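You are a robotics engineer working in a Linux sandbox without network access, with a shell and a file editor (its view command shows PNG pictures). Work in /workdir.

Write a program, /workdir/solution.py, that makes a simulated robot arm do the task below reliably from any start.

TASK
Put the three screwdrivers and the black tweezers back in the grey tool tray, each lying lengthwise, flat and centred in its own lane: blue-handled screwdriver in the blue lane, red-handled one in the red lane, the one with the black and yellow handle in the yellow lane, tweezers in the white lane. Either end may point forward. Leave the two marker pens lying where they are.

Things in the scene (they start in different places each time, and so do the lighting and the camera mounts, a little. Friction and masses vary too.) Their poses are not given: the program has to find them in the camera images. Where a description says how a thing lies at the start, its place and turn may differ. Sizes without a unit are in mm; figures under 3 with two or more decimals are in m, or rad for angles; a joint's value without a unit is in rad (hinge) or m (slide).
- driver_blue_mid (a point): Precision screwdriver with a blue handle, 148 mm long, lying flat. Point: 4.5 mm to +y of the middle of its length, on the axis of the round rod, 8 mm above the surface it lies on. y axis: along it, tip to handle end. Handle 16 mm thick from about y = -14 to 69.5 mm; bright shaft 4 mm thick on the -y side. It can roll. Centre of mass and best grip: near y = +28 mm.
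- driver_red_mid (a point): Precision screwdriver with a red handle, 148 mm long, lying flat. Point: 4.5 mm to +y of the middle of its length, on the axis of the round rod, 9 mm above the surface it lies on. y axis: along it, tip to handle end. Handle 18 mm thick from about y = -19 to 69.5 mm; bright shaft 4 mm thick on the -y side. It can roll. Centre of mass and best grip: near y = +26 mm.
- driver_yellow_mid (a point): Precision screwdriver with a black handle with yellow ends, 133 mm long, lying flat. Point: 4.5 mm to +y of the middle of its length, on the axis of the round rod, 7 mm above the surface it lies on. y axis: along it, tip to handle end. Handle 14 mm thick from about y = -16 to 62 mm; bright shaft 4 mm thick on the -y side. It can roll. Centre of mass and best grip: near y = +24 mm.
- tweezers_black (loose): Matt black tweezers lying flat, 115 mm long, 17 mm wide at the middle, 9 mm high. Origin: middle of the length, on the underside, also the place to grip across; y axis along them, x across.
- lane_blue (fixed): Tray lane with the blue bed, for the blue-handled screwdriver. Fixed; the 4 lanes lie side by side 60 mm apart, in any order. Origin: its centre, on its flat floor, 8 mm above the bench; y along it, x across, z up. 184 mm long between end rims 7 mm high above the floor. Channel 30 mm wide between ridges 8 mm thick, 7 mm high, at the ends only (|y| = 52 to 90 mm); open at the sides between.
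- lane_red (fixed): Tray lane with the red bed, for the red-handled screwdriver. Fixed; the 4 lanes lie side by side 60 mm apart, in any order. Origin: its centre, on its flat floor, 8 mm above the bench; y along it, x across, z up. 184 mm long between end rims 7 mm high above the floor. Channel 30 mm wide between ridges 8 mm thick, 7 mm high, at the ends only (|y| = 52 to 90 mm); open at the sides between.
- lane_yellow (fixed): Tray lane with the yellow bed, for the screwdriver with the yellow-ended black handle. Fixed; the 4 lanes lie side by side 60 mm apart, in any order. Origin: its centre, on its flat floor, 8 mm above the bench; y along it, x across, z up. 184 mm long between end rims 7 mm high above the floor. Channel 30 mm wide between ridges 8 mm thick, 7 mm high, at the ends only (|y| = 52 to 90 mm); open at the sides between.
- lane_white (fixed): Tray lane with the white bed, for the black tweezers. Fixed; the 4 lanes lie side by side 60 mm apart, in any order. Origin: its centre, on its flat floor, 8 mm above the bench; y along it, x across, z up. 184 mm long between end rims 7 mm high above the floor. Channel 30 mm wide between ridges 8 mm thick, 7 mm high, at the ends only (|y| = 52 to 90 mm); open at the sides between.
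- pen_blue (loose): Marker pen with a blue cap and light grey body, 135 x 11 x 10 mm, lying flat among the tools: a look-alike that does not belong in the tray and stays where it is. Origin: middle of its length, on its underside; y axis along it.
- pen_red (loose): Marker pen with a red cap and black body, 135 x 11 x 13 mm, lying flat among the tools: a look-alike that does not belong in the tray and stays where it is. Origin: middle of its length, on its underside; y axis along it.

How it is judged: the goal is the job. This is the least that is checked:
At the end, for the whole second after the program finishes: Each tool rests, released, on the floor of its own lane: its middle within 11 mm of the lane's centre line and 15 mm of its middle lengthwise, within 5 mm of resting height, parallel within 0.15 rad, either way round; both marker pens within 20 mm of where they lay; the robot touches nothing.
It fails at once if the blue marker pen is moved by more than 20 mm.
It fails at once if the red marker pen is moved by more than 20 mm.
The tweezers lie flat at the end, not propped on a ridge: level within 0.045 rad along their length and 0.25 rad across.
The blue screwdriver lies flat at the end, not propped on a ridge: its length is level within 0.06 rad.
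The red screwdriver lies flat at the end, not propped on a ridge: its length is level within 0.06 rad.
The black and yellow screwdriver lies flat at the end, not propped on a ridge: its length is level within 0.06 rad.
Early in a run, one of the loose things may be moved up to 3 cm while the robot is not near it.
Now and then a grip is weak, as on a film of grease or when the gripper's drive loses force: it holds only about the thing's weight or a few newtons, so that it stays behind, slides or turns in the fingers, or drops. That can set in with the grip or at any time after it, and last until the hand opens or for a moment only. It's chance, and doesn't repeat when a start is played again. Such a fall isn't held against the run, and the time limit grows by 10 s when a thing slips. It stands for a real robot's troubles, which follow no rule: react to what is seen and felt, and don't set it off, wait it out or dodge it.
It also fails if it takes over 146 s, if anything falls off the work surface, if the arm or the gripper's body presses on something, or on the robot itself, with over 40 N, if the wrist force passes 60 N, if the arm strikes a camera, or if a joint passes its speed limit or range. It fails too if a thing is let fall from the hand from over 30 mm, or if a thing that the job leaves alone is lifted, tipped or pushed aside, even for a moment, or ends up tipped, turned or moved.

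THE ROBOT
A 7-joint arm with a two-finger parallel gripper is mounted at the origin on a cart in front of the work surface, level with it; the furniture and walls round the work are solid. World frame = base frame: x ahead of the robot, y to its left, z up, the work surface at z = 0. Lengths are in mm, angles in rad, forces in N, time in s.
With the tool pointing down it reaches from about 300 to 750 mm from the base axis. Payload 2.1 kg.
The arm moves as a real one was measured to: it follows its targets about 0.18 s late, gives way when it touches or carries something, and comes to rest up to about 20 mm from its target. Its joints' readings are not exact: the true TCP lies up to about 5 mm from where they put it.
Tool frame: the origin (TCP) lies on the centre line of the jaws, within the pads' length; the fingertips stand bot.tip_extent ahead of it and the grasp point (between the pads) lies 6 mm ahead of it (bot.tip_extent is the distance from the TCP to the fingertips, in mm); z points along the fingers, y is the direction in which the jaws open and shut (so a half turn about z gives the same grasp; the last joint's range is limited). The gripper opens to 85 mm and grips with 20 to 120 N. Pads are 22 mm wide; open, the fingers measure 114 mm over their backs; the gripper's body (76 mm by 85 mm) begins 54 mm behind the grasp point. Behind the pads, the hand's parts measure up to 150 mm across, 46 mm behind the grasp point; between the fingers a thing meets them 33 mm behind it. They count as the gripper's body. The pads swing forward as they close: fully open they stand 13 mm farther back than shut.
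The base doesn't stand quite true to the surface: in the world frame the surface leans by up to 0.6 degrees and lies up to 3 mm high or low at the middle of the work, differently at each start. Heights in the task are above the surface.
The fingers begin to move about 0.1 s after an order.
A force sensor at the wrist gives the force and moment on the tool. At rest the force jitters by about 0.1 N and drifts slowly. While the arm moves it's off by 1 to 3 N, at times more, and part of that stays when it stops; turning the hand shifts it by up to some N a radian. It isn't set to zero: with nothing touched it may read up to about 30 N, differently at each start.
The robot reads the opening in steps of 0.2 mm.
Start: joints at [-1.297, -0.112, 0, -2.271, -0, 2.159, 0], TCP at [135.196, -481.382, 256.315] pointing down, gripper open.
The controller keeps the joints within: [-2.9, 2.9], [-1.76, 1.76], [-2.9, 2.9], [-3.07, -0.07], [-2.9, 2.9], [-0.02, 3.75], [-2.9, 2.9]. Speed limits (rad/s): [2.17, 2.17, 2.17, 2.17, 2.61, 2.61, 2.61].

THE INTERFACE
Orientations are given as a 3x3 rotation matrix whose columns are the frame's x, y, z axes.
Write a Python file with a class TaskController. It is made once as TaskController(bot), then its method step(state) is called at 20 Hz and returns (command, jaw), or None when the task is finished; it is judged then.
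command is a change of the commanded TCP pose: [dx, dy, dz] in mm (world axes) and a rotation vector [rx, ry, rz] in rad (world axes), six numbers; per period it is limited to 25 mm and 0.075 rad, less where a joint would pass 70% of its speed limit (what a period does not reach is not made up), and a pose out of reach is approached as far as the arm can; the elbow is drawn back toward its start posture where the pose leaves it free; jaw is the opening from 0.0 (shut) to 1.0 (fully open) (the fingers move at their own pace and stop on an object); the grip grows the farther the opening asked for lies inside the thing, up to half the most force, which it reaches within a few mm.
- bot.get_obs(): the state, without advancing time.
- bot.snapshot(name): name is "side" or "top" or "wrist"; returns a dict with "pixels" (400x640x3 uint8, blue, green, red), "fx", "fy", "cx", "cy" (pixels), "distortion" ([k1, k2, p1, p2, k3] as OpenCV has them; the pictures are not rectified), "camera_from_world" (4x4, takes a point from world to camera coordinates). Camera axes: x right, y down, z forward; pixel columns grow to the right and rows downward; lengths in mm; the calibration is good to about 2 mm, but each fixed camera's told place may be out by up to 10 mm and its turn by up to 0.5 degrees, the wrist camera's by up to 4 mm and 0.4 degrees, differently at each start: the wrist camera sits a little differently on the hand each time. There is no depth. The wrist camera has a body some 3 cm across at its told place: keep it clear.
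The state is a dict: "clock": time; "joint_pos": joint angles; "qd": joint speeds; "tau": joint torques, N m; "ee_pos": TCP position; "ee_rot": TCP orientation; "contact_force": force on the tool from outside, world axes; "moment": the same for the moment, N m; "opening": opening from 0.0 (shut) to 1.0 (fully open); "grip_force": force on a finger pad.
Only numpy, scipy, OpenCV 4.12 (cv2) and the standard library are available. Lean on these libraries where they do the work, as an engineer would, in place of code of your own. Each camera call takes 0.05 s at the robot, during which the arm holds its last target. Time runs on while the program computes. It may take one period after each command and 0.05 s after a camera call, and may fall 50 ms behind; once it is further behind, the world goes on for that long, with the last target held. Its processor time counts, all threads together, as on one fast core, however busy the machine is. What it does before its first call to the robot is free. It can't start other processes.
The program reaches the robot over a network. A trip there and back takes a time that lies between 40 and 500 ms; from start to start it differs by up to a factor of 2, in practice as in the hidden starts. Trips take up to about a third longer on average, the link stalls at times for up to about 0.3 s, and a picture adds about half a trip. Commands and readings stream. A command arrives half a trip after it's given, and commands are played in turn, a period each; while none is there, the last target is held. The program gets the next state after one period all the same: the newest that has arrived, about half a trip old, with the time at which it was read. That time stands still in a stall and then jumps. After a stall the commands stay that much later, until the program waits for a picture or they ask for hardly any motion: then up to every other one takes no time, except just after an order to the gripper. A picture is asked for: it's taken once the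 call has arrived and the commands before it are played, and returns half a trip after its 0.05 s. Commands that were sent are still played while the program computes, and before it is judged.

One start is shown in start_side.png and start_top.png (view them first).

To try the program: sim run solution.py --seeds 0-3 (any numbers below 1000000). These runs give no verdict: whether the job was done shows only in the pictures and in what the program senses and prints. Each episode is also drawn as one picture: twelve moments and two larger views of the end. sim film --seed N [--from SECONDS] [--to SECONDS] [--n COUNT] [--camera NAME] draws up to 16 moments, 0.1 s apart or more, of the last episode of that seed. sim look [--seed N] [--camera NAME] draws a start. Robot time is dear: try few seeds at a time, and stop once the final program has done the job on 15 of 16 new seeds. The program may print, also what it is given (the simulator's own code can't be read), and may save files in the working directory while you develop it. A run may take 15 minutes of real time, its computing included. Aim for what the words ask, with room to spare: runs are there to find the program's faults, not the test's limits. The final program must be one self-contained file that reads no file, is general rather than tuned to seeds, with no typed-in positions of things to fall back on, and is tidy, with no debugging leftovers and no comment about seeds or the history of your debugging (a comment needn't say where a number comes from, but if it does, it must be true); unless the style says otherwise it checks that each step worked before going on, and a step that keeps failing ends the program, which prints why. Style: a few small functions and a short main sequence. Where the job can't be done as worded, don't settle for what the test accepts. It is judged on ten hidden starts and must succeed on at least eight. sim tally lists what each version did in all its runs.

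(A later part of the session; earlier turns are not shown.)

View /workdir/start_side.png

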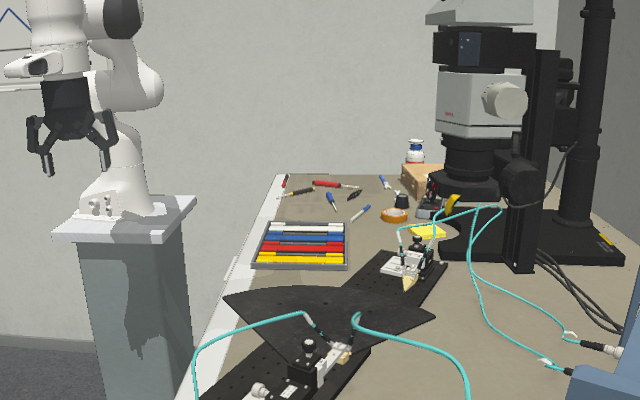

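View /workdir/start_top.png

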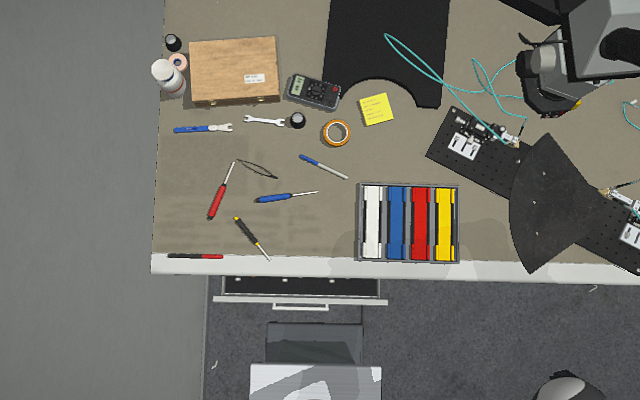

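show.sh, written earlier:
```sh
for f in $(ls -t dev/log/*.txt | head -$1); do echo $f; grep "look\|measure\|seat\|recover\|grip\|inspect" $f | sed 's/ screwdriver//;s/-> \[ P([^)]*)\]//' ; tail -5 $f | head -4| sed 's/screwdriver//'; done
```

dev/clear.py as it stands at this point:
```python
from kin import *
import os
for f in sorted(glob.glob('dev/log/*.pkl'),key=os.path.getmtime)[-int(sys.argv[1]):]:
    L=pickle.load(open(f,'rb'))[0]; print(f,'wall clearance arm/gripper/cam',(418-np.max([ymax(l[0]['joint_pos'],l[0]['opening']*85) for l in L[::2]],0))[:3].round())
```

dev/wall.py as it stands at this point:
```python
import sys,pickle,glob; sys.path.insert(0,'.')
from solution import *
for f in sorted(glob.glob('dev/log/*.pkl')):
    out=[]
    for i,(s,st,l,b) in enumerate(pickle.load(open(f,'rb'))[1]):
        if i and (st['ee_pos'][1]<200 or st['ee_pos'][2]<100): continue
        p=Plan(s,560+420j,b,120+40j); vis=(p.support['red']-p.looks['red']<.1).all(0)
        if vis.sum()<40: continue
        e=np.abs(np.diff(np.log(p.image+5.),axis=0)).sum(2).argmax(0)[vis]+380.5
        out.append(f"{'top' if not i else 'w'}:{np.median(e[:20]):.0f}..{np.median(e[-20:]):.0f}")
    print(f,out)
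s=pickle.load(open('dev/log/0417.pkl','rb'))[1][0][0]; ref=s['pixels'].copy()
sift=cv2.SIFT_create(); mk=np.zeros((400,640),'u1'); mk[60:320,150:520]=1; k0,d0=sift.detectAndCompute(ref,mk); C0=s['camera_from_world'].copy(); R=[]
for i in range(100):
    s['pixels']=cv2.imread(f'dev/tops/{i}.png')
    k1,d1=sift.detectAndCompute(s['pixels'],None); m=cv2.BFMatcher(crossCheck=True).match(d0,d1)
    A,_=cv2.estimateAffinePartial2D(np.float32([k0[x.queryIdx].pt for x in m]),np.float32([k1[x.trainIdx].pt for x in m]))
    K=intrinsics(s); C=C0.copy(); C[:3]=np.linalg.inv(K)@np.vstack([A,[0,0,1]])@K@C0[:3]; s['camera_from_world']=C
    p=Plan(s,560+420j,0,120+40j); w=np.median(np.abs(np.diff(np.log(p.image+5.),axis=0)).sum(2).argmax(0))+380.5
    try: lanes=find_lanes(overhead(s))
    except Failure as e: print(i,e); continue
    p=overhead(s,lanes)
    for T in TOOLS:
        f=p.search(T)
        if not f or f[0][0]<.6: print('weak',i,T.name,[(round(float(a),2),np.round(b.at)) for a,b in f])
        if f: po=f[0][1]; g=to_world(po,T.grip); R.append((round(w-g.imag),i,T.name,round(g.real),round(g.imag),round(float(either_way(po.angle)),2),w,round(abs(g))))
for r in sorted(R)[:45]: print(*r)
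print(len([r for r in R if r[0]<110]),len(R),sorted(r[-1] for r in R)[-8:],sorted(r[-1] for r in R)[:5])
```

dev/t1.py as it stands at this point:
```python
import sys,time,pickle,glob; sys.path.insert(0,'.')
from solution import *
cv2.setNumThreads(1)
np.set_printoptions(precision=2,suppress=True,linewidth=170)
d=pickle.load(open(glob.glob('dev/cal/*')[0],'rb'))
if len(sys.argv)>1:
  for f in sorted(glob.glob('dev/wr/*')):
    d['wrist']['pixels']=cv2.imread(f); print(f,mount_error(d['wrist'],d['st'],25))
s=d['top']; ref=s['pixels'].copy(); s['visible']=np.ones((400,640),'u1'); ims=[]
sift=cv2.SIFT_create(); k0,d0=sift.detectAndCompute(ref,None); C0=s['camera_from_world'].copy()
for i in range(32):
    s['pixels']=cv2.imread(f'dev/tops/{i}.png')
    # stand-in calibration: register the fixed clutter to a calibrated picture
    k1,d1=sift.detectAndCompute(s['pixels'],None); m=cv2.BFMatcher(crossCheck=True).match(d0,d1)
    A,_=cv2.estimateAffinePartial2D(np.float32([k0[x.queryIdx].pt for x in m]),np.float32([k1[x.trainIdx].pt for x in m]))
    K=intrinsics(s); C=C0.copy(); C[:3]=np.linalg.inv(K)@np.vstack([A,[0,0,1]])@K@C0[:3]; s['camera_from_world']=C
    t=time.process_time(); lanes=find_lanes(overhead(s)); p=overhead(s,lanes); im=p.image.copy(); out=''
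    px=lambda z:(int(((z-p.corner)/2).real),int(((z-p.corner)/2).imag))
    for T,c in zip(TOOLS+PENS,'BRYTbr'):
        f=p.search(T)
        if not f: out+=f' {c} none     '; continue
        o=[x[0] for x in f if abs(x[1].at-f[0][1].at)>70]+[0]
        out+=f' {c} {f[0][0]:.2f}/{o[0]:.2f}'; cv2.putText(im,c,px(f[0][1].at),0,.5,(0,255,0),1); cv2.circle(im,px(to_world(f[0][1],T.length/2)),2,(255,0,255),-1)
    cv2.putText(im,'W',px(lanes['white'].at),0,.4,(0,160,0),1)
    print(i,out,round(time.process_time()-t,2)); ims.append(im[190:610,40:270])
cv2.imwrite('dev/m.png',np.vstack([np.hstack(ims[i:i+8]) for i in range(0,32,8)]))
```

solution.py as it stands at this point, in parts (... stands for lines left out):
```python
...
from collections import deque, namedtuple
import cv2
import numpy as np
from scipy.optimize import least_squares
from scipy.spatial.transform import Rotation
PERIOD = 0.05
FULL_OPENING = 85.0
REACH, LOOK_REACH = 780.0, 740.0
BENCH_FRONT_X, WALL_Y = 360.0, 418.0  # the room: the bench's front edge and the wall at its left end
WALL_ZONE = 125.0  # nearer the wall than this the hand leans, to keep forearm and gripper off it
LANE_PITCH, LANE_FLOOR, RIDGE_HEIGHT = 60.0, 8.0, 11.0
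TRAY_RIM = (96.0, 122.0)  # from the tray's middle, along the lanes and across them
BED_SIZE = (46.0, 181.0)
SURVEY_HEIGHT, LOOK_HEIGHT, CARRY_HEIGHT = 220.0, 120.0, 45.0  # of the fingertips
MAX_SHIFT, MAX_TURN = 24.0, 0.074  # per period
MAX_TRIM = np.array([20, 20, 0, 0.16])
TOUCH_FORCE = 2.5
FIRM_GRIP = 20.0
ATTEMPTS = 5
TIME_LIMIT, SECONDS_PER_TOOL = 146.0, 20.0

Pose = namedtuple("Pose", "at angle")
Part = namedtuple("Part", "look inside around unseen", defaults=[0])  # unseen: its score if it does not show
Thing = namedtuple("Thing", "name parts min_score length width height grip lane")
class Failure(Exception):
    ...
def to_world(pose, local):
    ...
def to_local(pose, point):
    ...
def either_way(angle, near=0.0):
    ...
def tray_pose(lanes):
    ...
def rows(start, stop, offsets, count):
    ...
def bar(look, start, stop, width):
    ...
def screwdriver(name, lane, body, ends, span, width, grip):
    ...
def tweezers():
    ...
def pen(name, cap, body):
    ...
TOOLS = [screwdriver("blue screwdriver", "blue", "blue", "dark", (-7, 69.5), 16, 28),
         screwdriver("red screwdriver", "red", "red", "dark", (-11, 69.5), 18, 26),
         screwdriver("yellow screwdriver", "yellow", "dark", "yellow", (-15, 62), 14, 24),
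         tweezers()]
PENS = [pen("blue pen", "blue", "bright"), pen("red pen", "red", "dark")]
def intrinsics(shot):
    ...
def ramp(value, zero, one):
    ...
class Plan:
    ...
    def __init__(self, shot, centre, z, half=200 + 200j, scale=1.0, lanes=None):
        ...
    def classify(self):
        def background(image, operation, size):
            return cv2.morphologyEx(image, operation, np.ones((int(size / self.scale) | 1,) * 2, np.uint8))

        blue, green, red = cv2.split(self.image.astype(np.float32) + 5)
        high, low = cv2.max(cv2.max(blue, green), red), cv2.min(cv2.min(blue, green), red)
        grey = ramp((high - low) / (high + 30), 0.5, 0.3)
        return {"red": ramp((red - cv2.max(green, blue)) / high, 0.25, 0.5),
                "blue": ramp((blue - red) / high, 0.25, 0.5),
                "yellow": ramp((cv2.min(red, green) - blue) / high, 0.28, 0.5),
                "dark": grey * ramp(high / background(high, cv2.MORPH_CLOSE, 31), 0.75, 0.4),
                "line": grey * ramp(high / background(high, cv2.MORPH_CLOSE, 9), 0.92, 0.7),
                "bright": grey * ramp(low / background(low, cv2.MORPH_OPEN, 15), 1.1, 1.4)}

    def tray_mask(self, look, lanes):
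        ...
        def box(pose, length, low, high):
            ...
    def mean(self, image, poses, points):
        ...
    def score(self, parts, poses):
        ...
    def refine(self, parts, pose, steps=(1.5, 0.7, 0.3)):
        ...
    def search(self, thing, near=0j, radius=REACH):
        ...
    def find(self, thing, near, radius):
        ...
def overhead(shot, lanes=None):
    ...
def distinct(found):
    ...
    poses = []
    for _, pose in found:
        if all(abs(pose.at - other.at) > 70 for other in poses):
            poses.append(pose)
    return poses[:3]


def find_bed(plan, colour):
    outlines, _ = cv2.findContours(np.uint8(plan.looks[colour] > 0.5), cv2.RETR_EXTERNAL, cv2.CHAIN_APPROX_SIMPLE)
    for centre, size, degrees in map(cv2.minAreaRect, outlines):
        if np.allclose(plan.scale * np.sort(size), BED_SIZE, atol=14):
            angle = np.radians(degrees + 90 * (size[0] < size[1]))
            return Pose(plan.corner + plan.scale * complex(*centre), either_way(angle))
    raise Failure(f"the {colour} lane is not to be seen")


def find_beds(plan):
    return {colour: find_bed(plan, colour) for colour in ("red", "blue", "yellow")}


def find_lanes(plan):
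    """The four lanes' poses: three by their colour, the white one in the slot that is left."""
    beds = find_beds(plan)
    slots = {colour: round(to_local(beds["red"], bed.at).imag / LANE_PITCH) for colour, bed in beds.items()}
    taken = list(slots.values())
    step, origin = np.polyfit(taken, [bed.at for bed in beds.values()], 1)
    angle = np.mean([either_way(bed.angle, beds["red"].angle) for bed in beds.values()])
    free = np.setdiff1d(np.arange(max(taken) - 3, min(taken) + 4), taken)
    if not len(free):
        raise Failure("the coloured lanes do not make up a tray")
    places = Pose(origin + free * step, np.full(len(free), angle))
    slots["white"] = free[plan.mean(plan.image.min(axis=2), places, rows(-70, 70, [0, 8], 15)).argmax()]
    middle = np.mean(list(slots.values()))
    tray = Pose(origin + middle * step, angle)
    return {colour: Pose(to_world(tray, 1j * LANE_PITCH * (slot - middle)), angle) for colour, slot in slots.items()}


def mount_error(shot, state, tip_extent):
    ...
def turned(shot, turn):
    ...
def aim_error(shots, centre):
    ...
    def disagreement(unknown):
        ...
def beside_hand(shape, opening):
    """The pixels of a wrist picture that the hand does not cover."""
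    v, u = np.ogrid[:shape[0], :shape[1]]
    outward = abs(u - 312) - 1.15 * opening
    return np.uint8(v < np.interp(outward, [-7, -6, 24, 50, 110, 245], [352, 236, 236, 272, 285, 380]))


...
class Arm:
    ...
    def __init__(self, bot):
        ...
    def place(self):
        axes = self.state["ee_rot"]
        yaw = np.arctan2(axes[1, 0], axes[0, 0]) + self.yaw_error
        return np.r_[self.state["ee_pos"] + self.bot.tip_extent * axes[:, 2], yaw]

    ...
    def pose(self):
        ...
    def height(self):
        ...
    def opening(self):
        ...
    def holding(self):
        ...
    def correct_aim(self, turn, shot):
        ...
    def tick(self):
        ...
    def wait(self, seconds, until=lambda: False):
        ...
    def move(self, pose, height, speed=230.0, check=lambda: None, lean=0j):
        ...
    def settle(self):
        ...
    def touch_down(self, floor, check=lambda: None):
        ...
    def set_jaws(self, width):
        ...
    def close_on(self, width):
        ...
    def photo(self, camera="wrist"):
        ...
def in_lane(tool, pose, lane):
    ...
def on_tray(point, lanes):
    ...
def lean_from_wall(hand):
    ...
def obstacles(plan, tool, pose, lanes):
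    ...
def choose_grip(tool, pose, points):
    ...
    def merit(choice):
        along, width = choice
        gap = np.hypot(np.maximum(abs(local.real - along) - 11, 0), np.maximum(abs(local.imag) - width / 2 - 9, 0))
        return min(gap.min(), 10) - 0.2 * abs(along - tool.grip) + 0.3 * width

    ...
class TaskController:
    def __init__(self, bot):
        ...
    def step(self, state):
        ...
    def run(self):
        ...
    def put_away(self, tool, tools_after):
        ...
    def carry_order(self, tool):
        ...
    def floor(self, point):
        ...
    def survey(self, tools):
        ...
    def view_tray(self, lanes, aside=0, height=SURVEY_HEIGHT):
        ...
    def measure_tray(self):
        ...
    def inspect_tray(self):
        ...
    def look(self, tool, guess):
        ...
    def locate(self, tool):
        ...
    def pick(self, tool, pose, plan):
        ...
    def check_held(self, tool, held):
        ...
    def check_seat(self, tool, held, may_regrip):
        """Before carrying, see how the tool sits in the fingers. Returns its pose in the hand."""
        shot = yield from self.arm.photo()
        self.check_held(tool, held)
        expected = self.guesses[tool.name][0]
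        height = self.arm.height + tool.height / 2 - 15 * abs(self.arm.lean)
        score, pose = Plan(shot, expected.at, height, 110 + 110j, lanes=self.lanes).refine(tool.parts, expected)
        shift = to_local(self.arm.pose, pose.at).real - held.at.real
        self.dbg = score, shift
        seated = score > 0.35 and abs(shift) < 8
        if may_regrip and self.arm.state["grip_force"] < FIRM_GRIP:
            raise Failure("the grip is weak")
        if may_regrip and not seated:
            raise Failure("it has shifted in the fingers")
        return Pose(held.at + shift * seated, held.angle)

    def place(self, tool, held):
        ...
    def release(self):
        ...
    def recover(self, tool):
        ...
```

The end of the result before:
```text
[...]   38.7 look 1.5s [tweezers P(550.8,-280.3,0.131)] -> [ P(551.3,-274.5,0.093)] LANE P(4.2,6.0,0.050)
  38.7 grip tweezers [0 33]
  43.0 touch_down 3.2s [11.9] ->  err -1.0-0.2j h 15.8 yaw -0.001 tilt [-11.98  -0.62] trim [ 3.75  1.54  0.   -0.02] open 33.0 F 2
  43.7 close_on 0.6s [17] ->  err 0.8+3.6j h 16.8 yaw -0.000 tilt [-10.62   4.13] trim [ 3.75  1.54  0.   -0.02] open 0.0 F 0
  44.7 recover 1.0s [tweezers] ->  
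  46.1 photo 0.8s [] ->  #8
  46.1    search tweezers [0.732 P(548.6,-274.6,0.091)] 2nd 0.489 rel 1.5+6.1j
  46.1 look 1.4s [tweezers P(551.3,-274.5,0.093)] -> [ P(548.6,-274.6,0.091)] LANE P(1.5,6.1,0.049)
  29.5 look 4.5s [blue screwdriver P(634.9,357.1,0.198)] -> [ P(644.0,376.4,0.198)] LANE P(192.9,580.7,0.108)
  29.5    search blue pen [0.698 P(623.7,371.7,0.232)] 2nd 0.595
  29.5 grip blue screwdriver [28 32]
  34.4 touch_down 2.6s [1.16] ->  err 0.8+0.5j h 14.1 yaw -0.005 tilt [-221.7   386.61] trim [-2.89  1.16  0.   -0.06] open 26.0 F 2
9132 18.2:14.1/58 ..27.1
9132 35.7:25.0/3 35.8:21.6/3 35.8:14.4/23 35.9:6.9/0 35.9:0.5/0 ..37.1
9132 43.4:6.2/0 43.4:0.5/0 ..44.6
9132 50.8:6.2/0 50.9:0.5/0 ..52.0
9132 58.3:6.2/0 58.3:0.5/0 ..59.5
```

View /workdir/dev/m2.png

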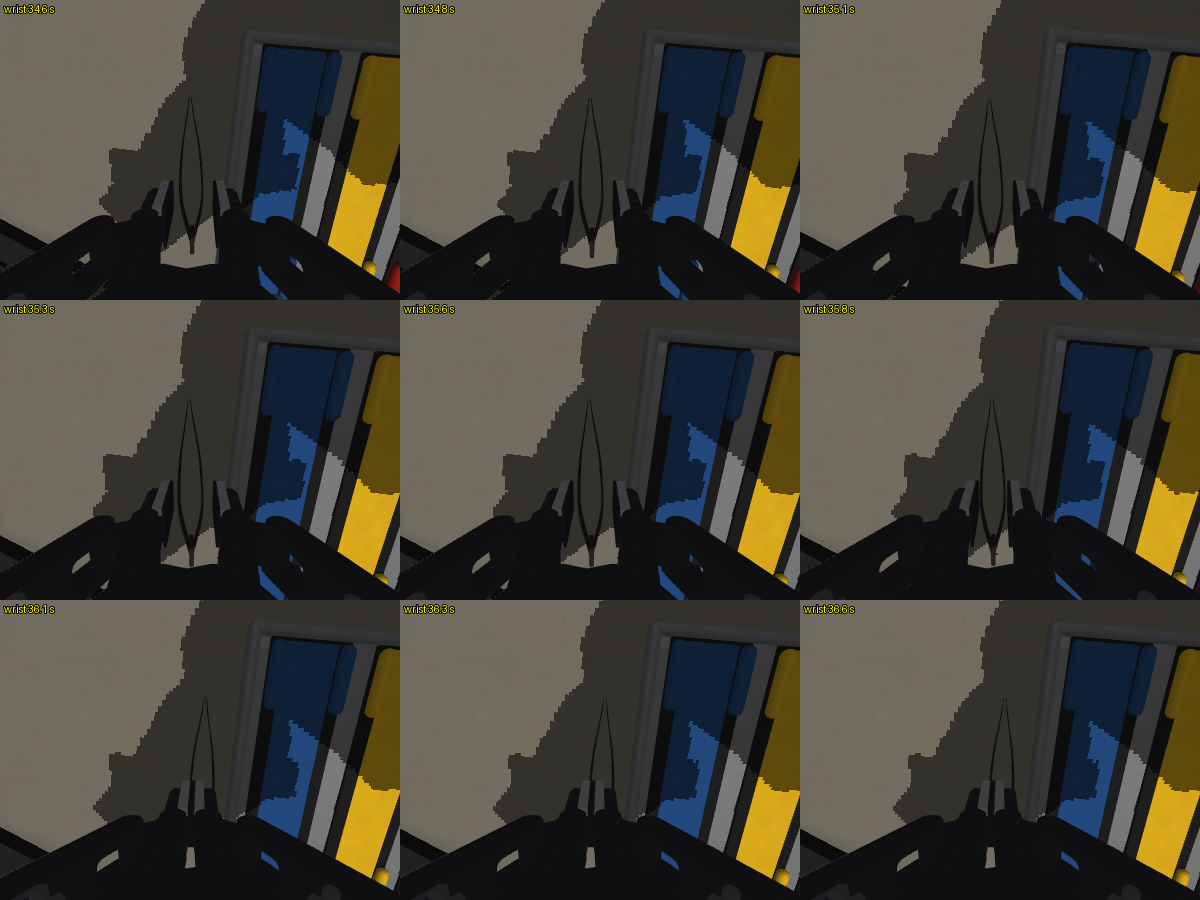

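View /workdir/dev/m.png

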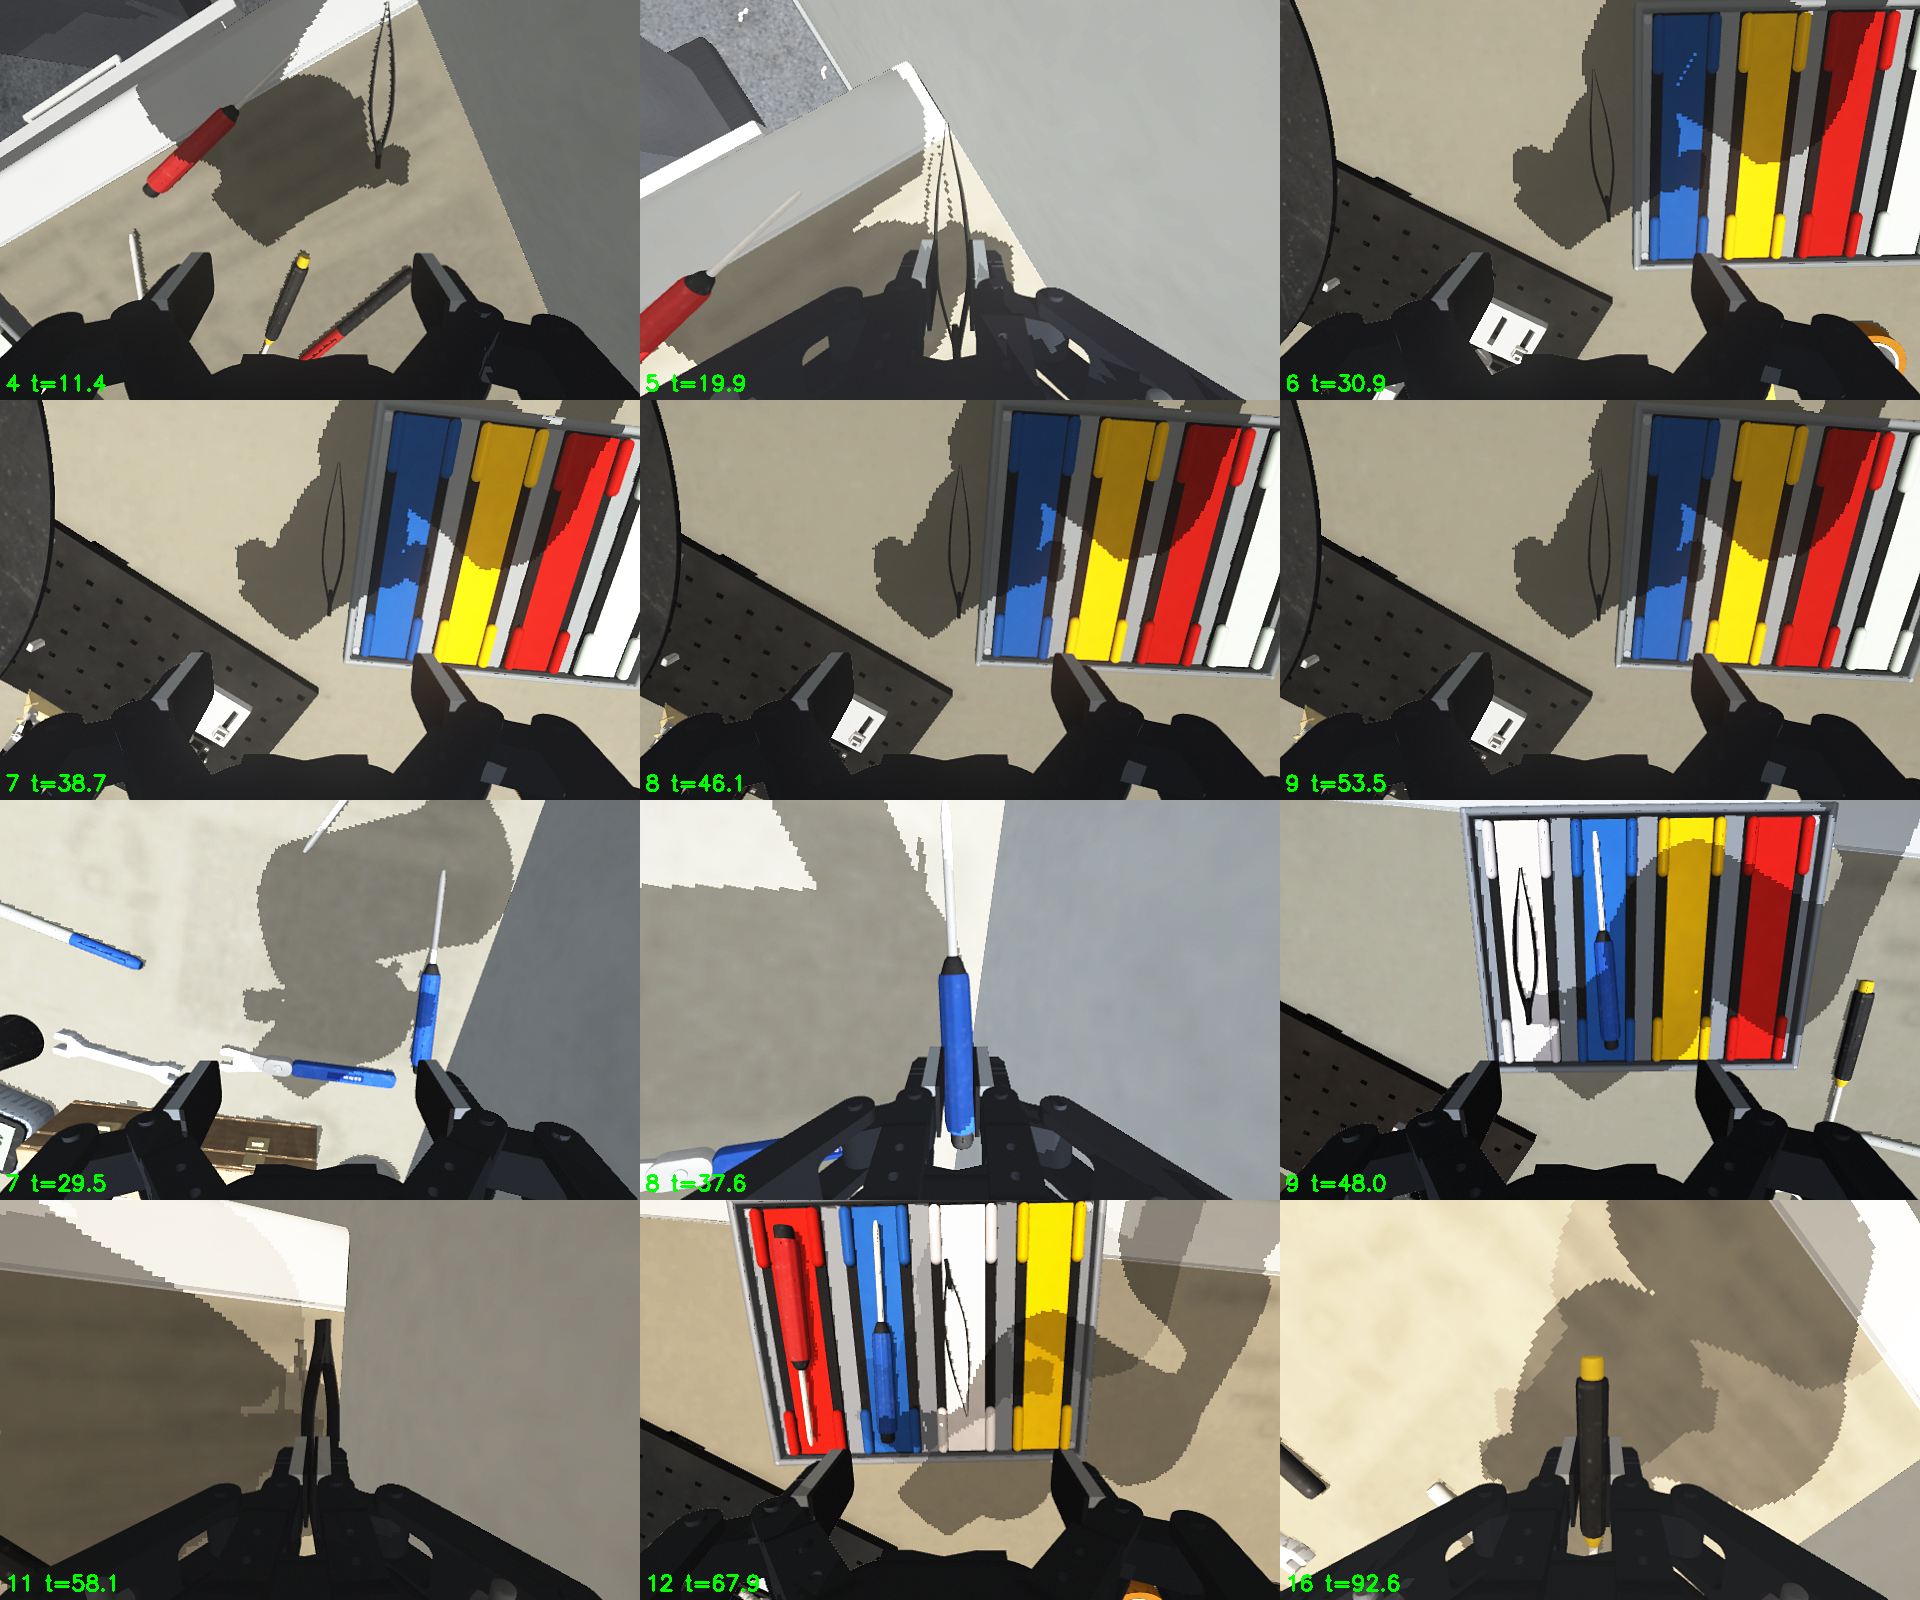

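```bash
cd /workdir; python3 - <<'E'
s=open('solution.py').read()
def rep(a,b):
    global s
    assert a in s,a
    s=s.replace(a,b)
rep('''    slots["white"] = free[plan.mean(plan.image.min(axis=2), places, rows(-70, 70, [0, 8], 15)).argmax()]
''','''    edges, bed = (plan.mean(plan.looks["dark"], places, rows(-45, 45, across, 15)) for across in ([19], [0, 8]))
    if (edges - bed).max() < 0.3:
        raise Failure("the white lane is not to be seen")
    slots["white"] = free[(edges - bed).argmax()]
''')
rep("three by their colour, the white one in the slot that is left.","three by their colour, the white one by the black edges of its bed.")
rep("np.arctan2(axes[1, 0], axes[0, 0])","np.arctan2(axes[0, 1], -axes[1, 1])")
rep("gap = np.hypot(np.maximum(abs(local.real - along) - 11, 0), np.maximum(abs(local.imag) - width / 2 - 9, 0))","gap = np.maximum(abs(local.real - along) - 11, abs(local.imag) - width / 2 - 9)")
open('solution.py','w').write(s)
E
cat > dev/t4.py <<'E'
import sys,pickle,glob,types,re
import numpy as np,cv2
m=types.ModuleType('m'); exec(open('solution.py').read().replace('    if (edges - bed).max()','    LOG.append(sorted(edges-bed))\n    if (edges - bed).max()'),m.__dict__); m.LOG=[]
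for f in sorted(glob.glob('dev/log/*.pkl')):
    log,pics=pickle.load(open(f,'rb')); t=m.find_lanes(m.overhead(pics[0][0]))
    if '0417' in f: continue
    print(f,[round(abs(m.find_lanes(m.Plan(p[0],m.tray_pose(t).at,11))['white'].at-t['white'].at)) for p in pics[1:4]])
    txt=open(f[:-3]+'txt').read()
    for k,n,h,a,used,fin in re.findall(r'#(\d+)\n *[\d.]+ check_seat \S+ \[(\w+)[a-z ]* P\(([-\d.]+),[-\d.]+,([-\d.]+)\)[^>]*> (?:P\(([-\d.]+))?.*\n(?:.*\n){2,4}?.*LANE P\(([-\d.]+)',txt):
        T=[x for x in m.TOOLS if x.name.startswith(n)][0]; sh,st,l,b=pics[int(k)]; A=st['ee_rot']; tip=st['ee_pos']+25*A[:,2]; l={k:m.Pose(*v) for k,v in l.items()}
        hp=m.Pose(complex(*tip[:2]),np.arctan2(A[0,1],-A[1,1])-.025); ex=m.Pose(m.to_world(hp,float(h)),hp.angle+float(a)); o=[]
        for cut in (400,250):
            sh['visible'][cut:]=0; sc,p=m.Plan(sh,ex.at,tip[2]+T.height/2-15*np.hypot(*A[:2,2]),110+110j,lanes=l).refine(T.parts,ex); o+=[round(sc,2),round(m.to_local(hp,p.at).real-float(used or h)-float(fin),1)]
        print('    ',n,h,*o)
s=pickle.load(open('dev/log/0417.pkl','rb'))[1][0][0]
for i in range(100):
    s['pixels']=cv2.imread(f'dev/tops/{i}.png'); m.find_lanes(m.overhead(s))
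print(np.sort([x[-1] for x in m.LOG])[:8],np.sort([x[0] for x in m.LOG if len(x)>1])[-5:])
E
python3 dev/t4.py
```

```text
dev/log/0655.pkl [15, 13, 9]
     tweezers -1.8 0.71 -0.8 0.49 0.7
     blue -28.8 0.57 1.7 0.5 1.4
     blue -28.2 0.64 2.6 0.56 2.6
     yellow 24.4 0.58 3.0 0.49 2.9
     red 26.2 0.52 4.4 0.46 0.9
dev/log/1138.pkl [21, 19, 19]
     blue -30.0 0.67 -1.4 0.6 -1.2
     red -26.3 0.67 -0.2 0.57 -0.3
     tweezers 0.3 0.62 0.5 0.57 2.7
     yellow -26.1 0.74 2.2 0.66 1.7
dev/log/1350.pkl [22, 20, 14]
dev/log/1469.pkl [12, 9, 6]
     red 23.7 0.48 -0.8 0.51 -0.3
     tweezers -0.9 0.63 -1.1 0.51 -1.1
     blue -29.9 0.65 4.3 0.57 4.5
     yellow 24.1 0.54 2.7 0.49 2.5
dev/log/1598.pkl [2, 2, 9]
     red -28.2 0.71 -1.1 0.63 -0.9
     blue -27.7 0.69 -0.7 0.61 -0.8
     tweezers -0.8 0.55 10.0 0.51 6.6
     tweezers 0.1 0.63 -1.5 0.55 -1.5
     yellow -25.9 0.79 -1.1 0.67 -1.4
dev/log/2277.pkl [11, 9, 13]
     yellow -25.3 0.74 0.3 0.63 0.3
     red 26.1 0.54 -0.3 0.51 -0.2
     tweezers -0.4 0.66 4.8 0.57 0.5
     blue -30.2 0.69 -0.4 0.6 -0.4
dev/log/2503.pkl [12, 10, 14]
     blue 27.3 0.53 2.8 0.5 0.8
     red -25.7 0.59 -1.1 0.49 -1.2
     tweezers 0.3 0.7 2.1 0.51 1.8
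     yellow 23.4 0.62 1.2 0.51 0.2
dev/log/2615.pkl [2, 3, 5]
     yellow 21.7 0.66 2.8 0.5 2.2
     blue 29.0 0.54 1.2 0.5 1.3
     red 26.0 0.55 3.5 0.51 3.4
     tweezers -0.2 0.65 -1.6 0.48 -2.0
dev/log/2898.pkl [2, 6, 12]
dev/log/3040.pkl [5, 4, 9]
dev/log/3240.pkl [10, 7, 8]
     red 24.5 0.54 -0.4 0.52 -0.1
     blue -27.4 0.65 -0.0 0.62 -0.1
     tweezers -0.1 0.68 1.2 0.68 1.2
     tweezers -0.1 0.61 2.4 0.5 3.6
     yellow 25.1 0.57 7.0 0.5 3.1
dev/log/3375.pkl [18, 15, 11]
dev/log/9132.pkl [19, 17, 11]
     tweezers -0.8 0.63 -3.1 0.49 -2.7
dev/log/9534.pkl [12, 14, 18]
     tweezers -1.9 0.73 5.9 0.62 6.0
     red 25.9 0.53 0.4 0.52 0.3
     blue 28.6 0.59 2.6 0.52 1.6
     yellow -22.0 0.81 1.1 0.67 1.2
Traceback (most recent call last):
  File "/workdir/dev/t4.py", line 17, in <module>
    s['pixels']=cv2.imread(f'dev/tops/{i}.png'); m.find_lanes(m.overhead(s))
                                                 ~~~~~~~~~~~~^^^^^^^^^^^^^^^
  File "<string>", line 263, in find_lanes
m.Failure: the white lane is not to be seen
```

```bash
cd /workdir; python3 - <<'E'
t=open('dev/t4.py').read()
t=t[:t.index("    txt=open")].replace("    print(f,[","    (f,[")+'''print(np.sort([x[-1] for x in m.LOG])[:8],np.sort([x[0] for x in m.LOG if len(x)>1])[-5:]); m.LOG.clear()
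s=pickle.load(open('dev/log/0417.pkl','rb'))[1][0][0]; bad=[]
for i in range(100):
    s['pixels']=cv2.imread(f'dev/tops/{i}.png')
    try: m.find_lanes(m.overhead(s))
    except m.Failure as e: print(i,e,m.LOG[-1]); bad.append(cv2.resize(s['pixels'][130:290,280:500],None,fx=3,fy=3))
print(np.sort([x[-1] for x in m.LOG])[:8],np.sort([x[0] for x in m.LOG if len(x)>1])[-5:])
if bad: cv2.imwrite('dev/m.png',np.hstack(bad[:3]))
'''
open('dev/t5.py','w').write(t)
E
python3 dev/t5.py
```

View /workdir/dev/m.png

```text
[0.7619246  0.8181156  0.93225664 0.9585537  0.97066456 0.9712547
 0.98199993 0.98300326] [0.07468504 0.08819838 0.09348597 0.10595274 0.16838677]
71 the white lane is not to be seen [np.float32(0.0), np.float32(0.030151095)]
[0.0301511  0.48012915 0.60347164 0.789127   0.7922399  0.82918555
 0.86421186 0.88335764] [0.04814984 0.05823696 0.08946408 0.12881063 0.26270336]
```

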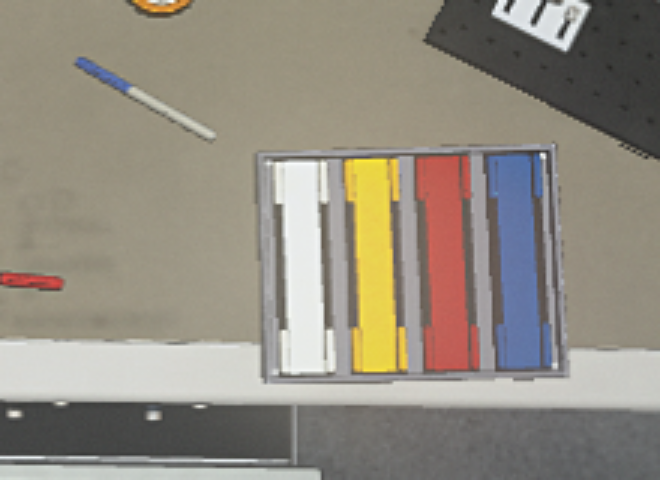

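```bash
cd /workdir; cat > dev/t6.py <<'E'
import sys,pickle; sys.path.insert(0,'.')
from solution import *
s=pickle.load(open('dev/log/0417.pkl','rb'))[1][0][0]; S=[]
for i in range(100):
    s['pixels']=cv2.imread(f'dev/tops/{i}.png'); p=overhead(s); B=find_beds(p); o=[]
    for c,b in B.items():
        q=(b.at-p.corner)/2; bl,g,r=p.image[int(q.imag),int(q.real)]+5.; h=max(bl,g,r); o.append({'red':r-max(g,bl),'blue':bl-r,'yellow':min(r,g)-bl}[c]/h)
    S.append(o)
    if i==71: print(B,o); cv2.imwrite('dev/m.png',cv2.resize(np.hstack([p.image,np.dstack([p.looks[c] for c in('blue','yellow','red')])*255,np.dstack([p.looks['dark']]*3)*255])[180:400],None,fx=2,fy=2))
print(np.sort(S,0)[:5])
E
python3 dev/t6.py
```

View /workdir/dev/m.png

```text
{'red': Pose(at=(508.0055389404297-266.197021484375j), angle=np.float64(0.028161565738123784)), 'blue': Pose(at=(509.0316162109375-322.1379699707031j), angle=np.float64(0.027770636576640806)), 'yellow': Pose(at=(506.16798400878906-206.59136962890625j), angle=np.float64(0.03656905502799024))} [np.float64(0.48743718592964824), np.float64(0.3668639053254438), np.float64(0.5458333333333333)]
[[0.48743719 0.36686391 0.50892857]
 [0.60795455 0.41614907 0.54583333]
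 [0.62345679 0.44767442 0.62561576]
 [0.6377551  0.48920863 0.71929825]
 [0.65151515 0.51497006 0.72164948]]
[ WARN:0@2.655] global loadsave.cpp:1063 imwrite_ Unsupported depth image for selected encoder is fallbacked to CV_8U.
```

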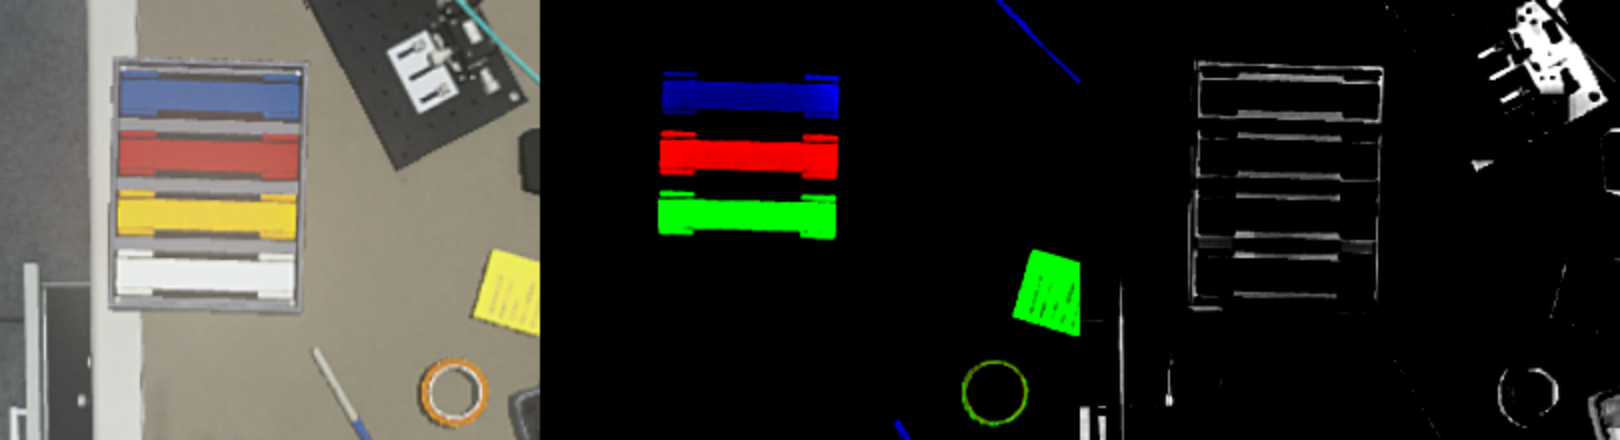

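```bash
cd /workdir; python3 - <<'E'
s=open('solution.py').read()
def rep(a,b):
    global s
    assert a in s,a
    s=s.replace(a,b)
a=s.index("def find_bed("); b=s.index("def find_beds(")
s=s[:a]+'''def find_bed(plan, colour):
    """The patch of this colour that is most nearly a bed's size. Glare pales it, so several levels are tried."""
    look = cv2.morphologyEx(plan.looks[colour], cv2.MORPH_CLOSE, np.ones((3, 3), np.uint8))
    boxes = [cv2.minAreaRect(outline) for level in (0.6, 0.3, 0.05) for outline in
             cv2.findContours(np.uint8(look > level), cv2.RETR_EXTERNAL, cv2.CHAIN_APPROX_SIMPLE)[0]]
    misfits = [np.linalg.norm(plan.scale * np.sort(size) - BED_SIZE) for _, size, _ in boxes]
    if min(misfits, default=np.inf) > 18:
        raise Failure(f"the {colour} lane is not to be seen")
    centre, size, degrees = boxes[np.argmin(misfits)]
    angle = np.radians(degrees + 90 * (size[0] < size[1]))
    return Pose(plan.corner + plan.scale * complex(*centre), either_way(angle))


'''+s[b:]
rep('ramp((blue - red) / high, 0.25, 0.5)','ramp((blue - red) / high, 0.22, 0.45)')
rep('''    places = Pose(origin + free * step, np.full(len(free), angle))
''','''    free = np.add.outer(free, np.arange(-6, 7, 2) / LANE_PITCH).ravel()
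    places = Pose(origin + free * step, np.full(len(free), angle))
''')
rep(".max() < 0.3:",".max() < 0.2:"); rep("free[(edges - bed).argmax()]","round(free[(edges - bed).argmax()])")
rep('''        expected = self.guesses[tool.name][0]
''','''        shot["visible"][FINGERTIP_ROW:] = 0  # the far end is seen too obliquely to be measured
        expected = self.guesses[tool.name][0]
''')
rep("score > 0.35 and","score > 0.3 and")
rep("TOUCH_FORCE =","FINGERTIP_ROW = 250  # in the wrist camera's picture\nTOUCH_FORCE =")
rep("np.interp(outward, [-7, -6, 24, 50, 110, 245], [352, 236, 236, 272, 285, 380])","FINGERTIP_ROW + np.interp(outward, [-7, -6, 24, 50, 110, 245], [102, -14, -14, 22, 35, 130])")
open('solution.py','w').write(s)
E
sed -i 's/LOG.append(sorted(edges-bed))/LOG.append(sorted((edges-bed).reshape(-1,7).max(1)))/' dev/t5.py; python3 dev/t5.py
cat > dev/inject.py <<'E'
_st={'n':0,'t':None,'k':0}
_pl=_T.place
def _place(s,tool,held):
    _st['n']+=1; _st['from']=s.arm.pose.at; _st['to']=s.lanes[tool.lane].at
    rng=np.random.default_rng(int(s.tag[-4:])+_st['n'])
    _st['t']=rng.uniform(.15,.85) if _st['n'] in (1,4) else None
    return (yield from _pl(s,tool,held))
_T.place=_place
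def _hook(s,r):
    if _st['t'] and abs(s.arm.pose.at-_st['from'])>_st['t']*abs(_st['to']-_st['from']):
        _st['t']=None; _st['k']=4; _st['w']=s.arm.opening+5; _p('INJECT drop grip',s.arm.pose)
    if _st['k']: _st['k']-=1; return r[0],_st['w']/85
    return r
E
python3 dev/mk.py dev/inject.py; mv dev/run.py dev/run_drop.py; sim run dev/run_drop.py --seeds 88,71,3; sed -i 's/"close_on\\|look/"look/' dev/show.sh; sh dev/show.sh 3 | grep -v "grip .*\[\(26 34\|28 32\|24 30\|0 33\)" | cut -c1-150
```

```text
[0.78639877 0.8256856  0.9396203  0.95871    0.9704852  0.9705362
 0.98193675 0.98509306] [0.14538227 0.17099997 0.21277782 0.21459302 0.27246302]
[0.36796218 0.85974383 0.877616   0.89307237 0.91129756 0.9234818
 0.9311449  0.95414567] [0.12662439 0.13059536 0.2118771  0.29146823 0.29771173]
seed 88: ran (104.85 s, 3.06 s of it while the program computed)
  peaks (forces smoothed over 0.04 s; joint_speed as a share of its limit): {'wrist_N': 16.64, 'joint_speed': 0.47}
  printed:
    dev/log/9132
    blue screwdriver: it slipped out of the fingers.
    red screwdriver: it slipped out of the fingers.
    All four tools lie in their lanes.
seed 71: ran (106.08 s, 2.88 s of it while the program computed)
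  peaks (forces smoothed over 0.04 s; joint_speed as a share of its limit): {'wrist_N': 11.34, 'joint_speed': 0.27}
  printed:
    dev/log/1278
    blue screwdriver: it slipped out of the fingers.
    yellow screwdriver: it slipped out of the fingers.
    All four tools lie in their lanes.
seed 3: ran (128.77 s, 5.28 s of it while the program computed)
  peaks (forces smoothed over 0.04 s; joint_speed as a share of its limit): {'wrist_N': 9.68, 'joint_speed': 0.5}
  printed:
    dev/log/2248
    yellow screwdriver: it slipped out of the fingers.
    yellow screwdriver: it slipped out of the fingers.
    tweezers: it slipped out of the fingers.
    All four tools lie in their lanes.
seed 3 drawn, picture: /workdir/pics/film_35_3.png
seed 71 drawn, picture: /workdir/pics/film_35_71.png
seed 88 drawn, picture: /workdir/pics/film_35_88.png
3 run
dev/log/2248.txt
   7.7 measure_tray 7.0s [] ->  aim [ 10.44 -14.87 -33.23] mount [-1.05 -0.14  0.  ] bench 0.4
   9.6 look 1.9s [yellow P(460.7,77.1,0.263)]  LANE P(-20.7,331.4,0.251)
  16.9 recover 0.7s [yellow] ->  
  18.5 look 1.5s [yellow P(474.1,85.9,0.259)]  LANE P(-14.2,331.5,0.248)
  24.9 check_seat 0.6s [yellow P(-23.3,0.0,0.000) 1] -> P(-23.7,0.0,0.000) [0.641 -0.401]
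  26.4 INJECT drop grip P(505.4,-107.0,0.091)
  27.5 recover 0.6s [yellow] ->  
  30.7 look 3.2s [yellow P(483.7,-198.8,0.028)]  LANE P(-16.6,65.4,-0.404)
  37.2 check_seat 0.6s [yellow P(-24.0,0.0,6.283) 0] -> P(-24.0,0.0,6.283) [0.553 0.000214]
  44.6 look 1.6s [yellow P(491.1,-246.4,6.290)]  LANE P(1.5,-1.7,0.007)
  48.3 look 3.7s [blue P(565.6,292.8,5.127)]  LANE P(60.6,487.3,-1.172)
  54.4 check_seat 0.6s [blue P(27.9,0.0,3.142) 1] -> P(28.2,0.0,3.142) [0.5 0.353]
  63.4 look 1.7s [blue P(488.3,-184.9,3.149)]  LANE P(-2.6,0.2,-0.002)
  65.8 look 2.4s [tweezers P(601.9,42.2,0.067)]  LANE P(122.8,174.7,0.046)
  72.6 check_seat 0.8s [tweezers P(0.6,0.0,0.000) 1] -> P(-1.5,0.0,0.000) [0.465 -2.1]
  73.4 INJECT drop grip P(579.8,-12.8,0.013)
  74.7 recover 0.7s [tweezers] ->  
  78.0 look 3.3s [tweezers P(516.9,-102.8,-0.002)] ->  
  87.6 look 5.6s [tweezers P(456.6,323.6,1.959)] ->  
  91.6 look 4.1s [tweezers P(502.8,-276.2,3.098)] ->  
  93.5 look 1.9s [tweezers P(542.9,-80.5,0.213)]  LANE P(61.2,61.0,0.052)
  93.5 grip tweezers [-28 25]
 100.2 check_seat 0.6s [tweezers P(28.8,0.0,0.000) 0] -> P(26.6,0.0,0.000) [0.31 -2.18]
 107.0 look 1.7s [tweezers P(487.9,-124.8,0.006)]  LANE P(-1.3,0.6,-0.001)
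 110.3 look 3.3s [red P(448.5,201.6,5.402)]  LANE P(-30.4,272.8,-0.911)
 117.1 check_seat 0.8s [red P(-27.5,0.0,6.283) 0] -> P(-31.3,0.0,6.283) [0.541 -3.88]
 125.5 look 1.8s [red P(491.0,-65.1,6.292)]  LANE P(4.4,-0.3,0.003)
 127.1 inspect_tray 1.6s [] -> [] 
 127.1    search blue  [0.833 P(487.6,-185.8,3.140)] 2nd 0.537 rel -2.1-0.5j
 127.1    search red  [0.765 P(494.2,-65.5,0.009)] 2nd 0.474 rel 5.3-0.3j
 127.1    search yellow  [0.815 P(490.8,-246.7,-0.004)] 2nd 0.55 rel 0.7-1.4j
 127.1    search tweezers [0.917 P(488.1,-124.9,-0.001)] 2nd 0 rel -1.3+0.3j
dev/log/1278.txt
   7.4 measure_tray 6.8s [] ->  aim [ 15.55  -8.01 -28.71] mount [-1.67  0.29  0.  ] bench 1.4
  10.1 look 2.7s [blue P(589.7,124.9,3.020)]  LANE P(128.3,461.7,-0.157)
  16.6 check_seat 0.6s [blue P(25.8,0.0,3.142) 1] -> P(22.7,0.0,3.142) [0.53 -3.14]
  18.6 INJECT drop grip P(509.9,-190.7,-0.045)
  19.8 recover 0.7s [blue] ->  
  21.5 look 1.7s [blue P(505.8,-281.6,3.129)]  LANE P(28.6,87.5,-0.035)
  28.1 check_seat 0.5s [blue P(27.6,0.0,3.142) 1] -> P(27.4,0.0,3.142) [0.461 -0.191]
  35.1 look 1.7s [blue P(488.4,-343.4,3.169)]  LANE P(1.6,0.4,-0.003)
  39.5 look 4.5s [red P(574.7,230.9,0.784)]  LANE P(112.3,510.3,0.760)
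  46.3 check_seat 0.7s [red P(-27.8,0.0,-0.000) 1] -> P(-28.2,0.0,-0.000) [0.573 -0.4]
  55.4 look 1.7s [red P(486.8,-284.0,0.033)]  LANE P(1.3,0.0,0.006)
  59.0 look 3.6s [yellow P(424.1,220.5,4.401)]  LANE P(-40.9,445.1,1.240)
  65.7 check_seat 0.8s [yellow P(25.1,0.0,3.142) 1] -> P(26.9,0.0,3.142) [0.482 1.8]
  67.6 INJECT drop grip P(446.7,-85.7,0.482)
  68.8 recover 0.7s [yellow] ->  
  70.6 look 1.8s [yellow P(479.2,-177.8,3.325)]  LANE P(-5.6,69.0,0.287)
  70.6 grip yellow [24 22]
  77.6 check_seat 0.7s [yellow P(24.9,0.0,3.142) 1] -> P(25.7,0.0,3.142) [0.485 0.791]
  84.0 look 1.6s [yellow P(485.4,-223.4,3.166)]  LANE P(0.3,0.7,-0.001)
  87.6 look 3.6s [tweezers P(511.2,296.2,4.961)]  LANE P(20.4,449.5,-1.346)
  93.8 check_seat 0.5s [tweezers P(0.3,0.0,3.142) 1] -> P(2.9,0.0,3.142) [0.572 2.58]
 102.7 look 1.8s [tweezers P(483.6,-163.7,3.168)]  LANE P(0.9,0.0,0.002)
 104.5 inspect_tray 1.8s [] -> [] 
 104.5    search blue  [0.834 P(490.4,-342.6,3.157)] 2nd 0.574 rel 2.0+0.8j
 104.5    search red  [0.772 P(488.2,-283.5,0.027)] 2nd 0.456 rel 1.4-0.1j
 104.5    search yellow  [0.804 P(485.1,-222.9,3.164)] 2nd 0.601 rel -0.1+0.5j
 104.5    search tweezers [0.979 P(485.7,-163.6,3.172)] 2nd 0.616 rel 2.1-0.2j
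dev/log/9132.txt
   8.5 measure_tray 7.8s [] ->  aim [  6.24 -14.32 -25.1 ] mount [-1.25 -1.87  0.  ] bench 3.3
  10.5 look 2.0s [blue P(537.2,106.6,5.772)]  LANE P(2.0,319.0,-0.558)
  16.8 check_seat 0.7s [blue P(-29.8,0.0,6.283) 1] -> P(-31.6,0.0,6.283) [0.624 -1.77]
  17.9 INJECT drop grip P(573.4,-37.6,-0.323)
  19.1 recover 0.7s [blue] ->  
  22.1 look 3.0s [blue P(541.9,-139.1,6.155)]  LANE P(5.7,139.3,-0.221)
  22.1 grip blue [24 32]
  28.7 check_seat 0.6s [blue P(-24.0,0.0,6.283) 1] -> P(-25.8,0.0,6.283) [0.354 -1.8]
  36.1 look 1.8s [blue P(544.9,-220.9,6.326)]  LANE P(0.1,0.2,-0.000)
  39.0 look 2.9s [yellow P(596.5,206.4,2.265)]  LANE P(65.8,354.4,-0.941)
  45.3 check_seat 0.6s [yellow P(24.2,0.0,3.142) 1] -> P(21.1,0.0,3.142) [0.491 -3.15]
  53.6 look 1.6s [yellow P(541.3,-160.7,3.185)]  LANE P(-0.5,0.5,-0.001)
  56.8 look 3.3s [red P(429.6,256.5,4.917)]  LANE P(-104.6,357.9,-1.416)
  63.1 check_seat 0.5s [red P(26.1,0.0,3.142) 1] -> P(26.7,0.0,3.142) [0.478 0.6]
  64.7 INJECT drop grip P(484.1,28.6,0.790)
  65.9 recover 0.6s [red] ->  
  67.6 look 1.7s [red P(530.0,-56.3,3.435)]  LANE P(-13.1,79.0,0.392)
  73.8 check_seat 0.6s [red P(26.8,0.0,3.142) 1] -> P(26.4,0.0,3.142) [0.516 -0.38]
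  80.1 look 1.6s [red P(539.7,-100.7,3.183)]  LANE P(1.7,-0.3,-0.044)
  83.1 look 3.0s [tweezers P(485.6,366.4,5.768)]  LANE P(-56.2,409.4,-0.563)
  91.5 check_seat 1.1s [tweezers P(-0.3,0.0,6.283) 1] -> P(-0.9,0.0,6.283) [0.481 -0.563]
 101.4 look 2.6s [tweezers P(537.7,-42.2,6.331)]  LANE P(-0.6,0.1,0.040)
 103.3 inspect_tray 1.9s [] -> [] 
 103.3    search blue  [0.795 P(545.1,-219.9,0.030)] 2nd 0.518 rel 0.5+0.9j
 103.3    search red  [0.788 P(541.9,-102.1,3.135)] 2nd 0.526 rel 2.3-1.2j
 103.3    search yellow  [0.78 P(541.1,-160.9,3.172)] 2nd 0.542 rel -0.9+0.0j
 103.3    search tweezers [0.959 P(535.4,-40.8,0.080)] 2nd 0.44 rel -1.5+0.3j
```

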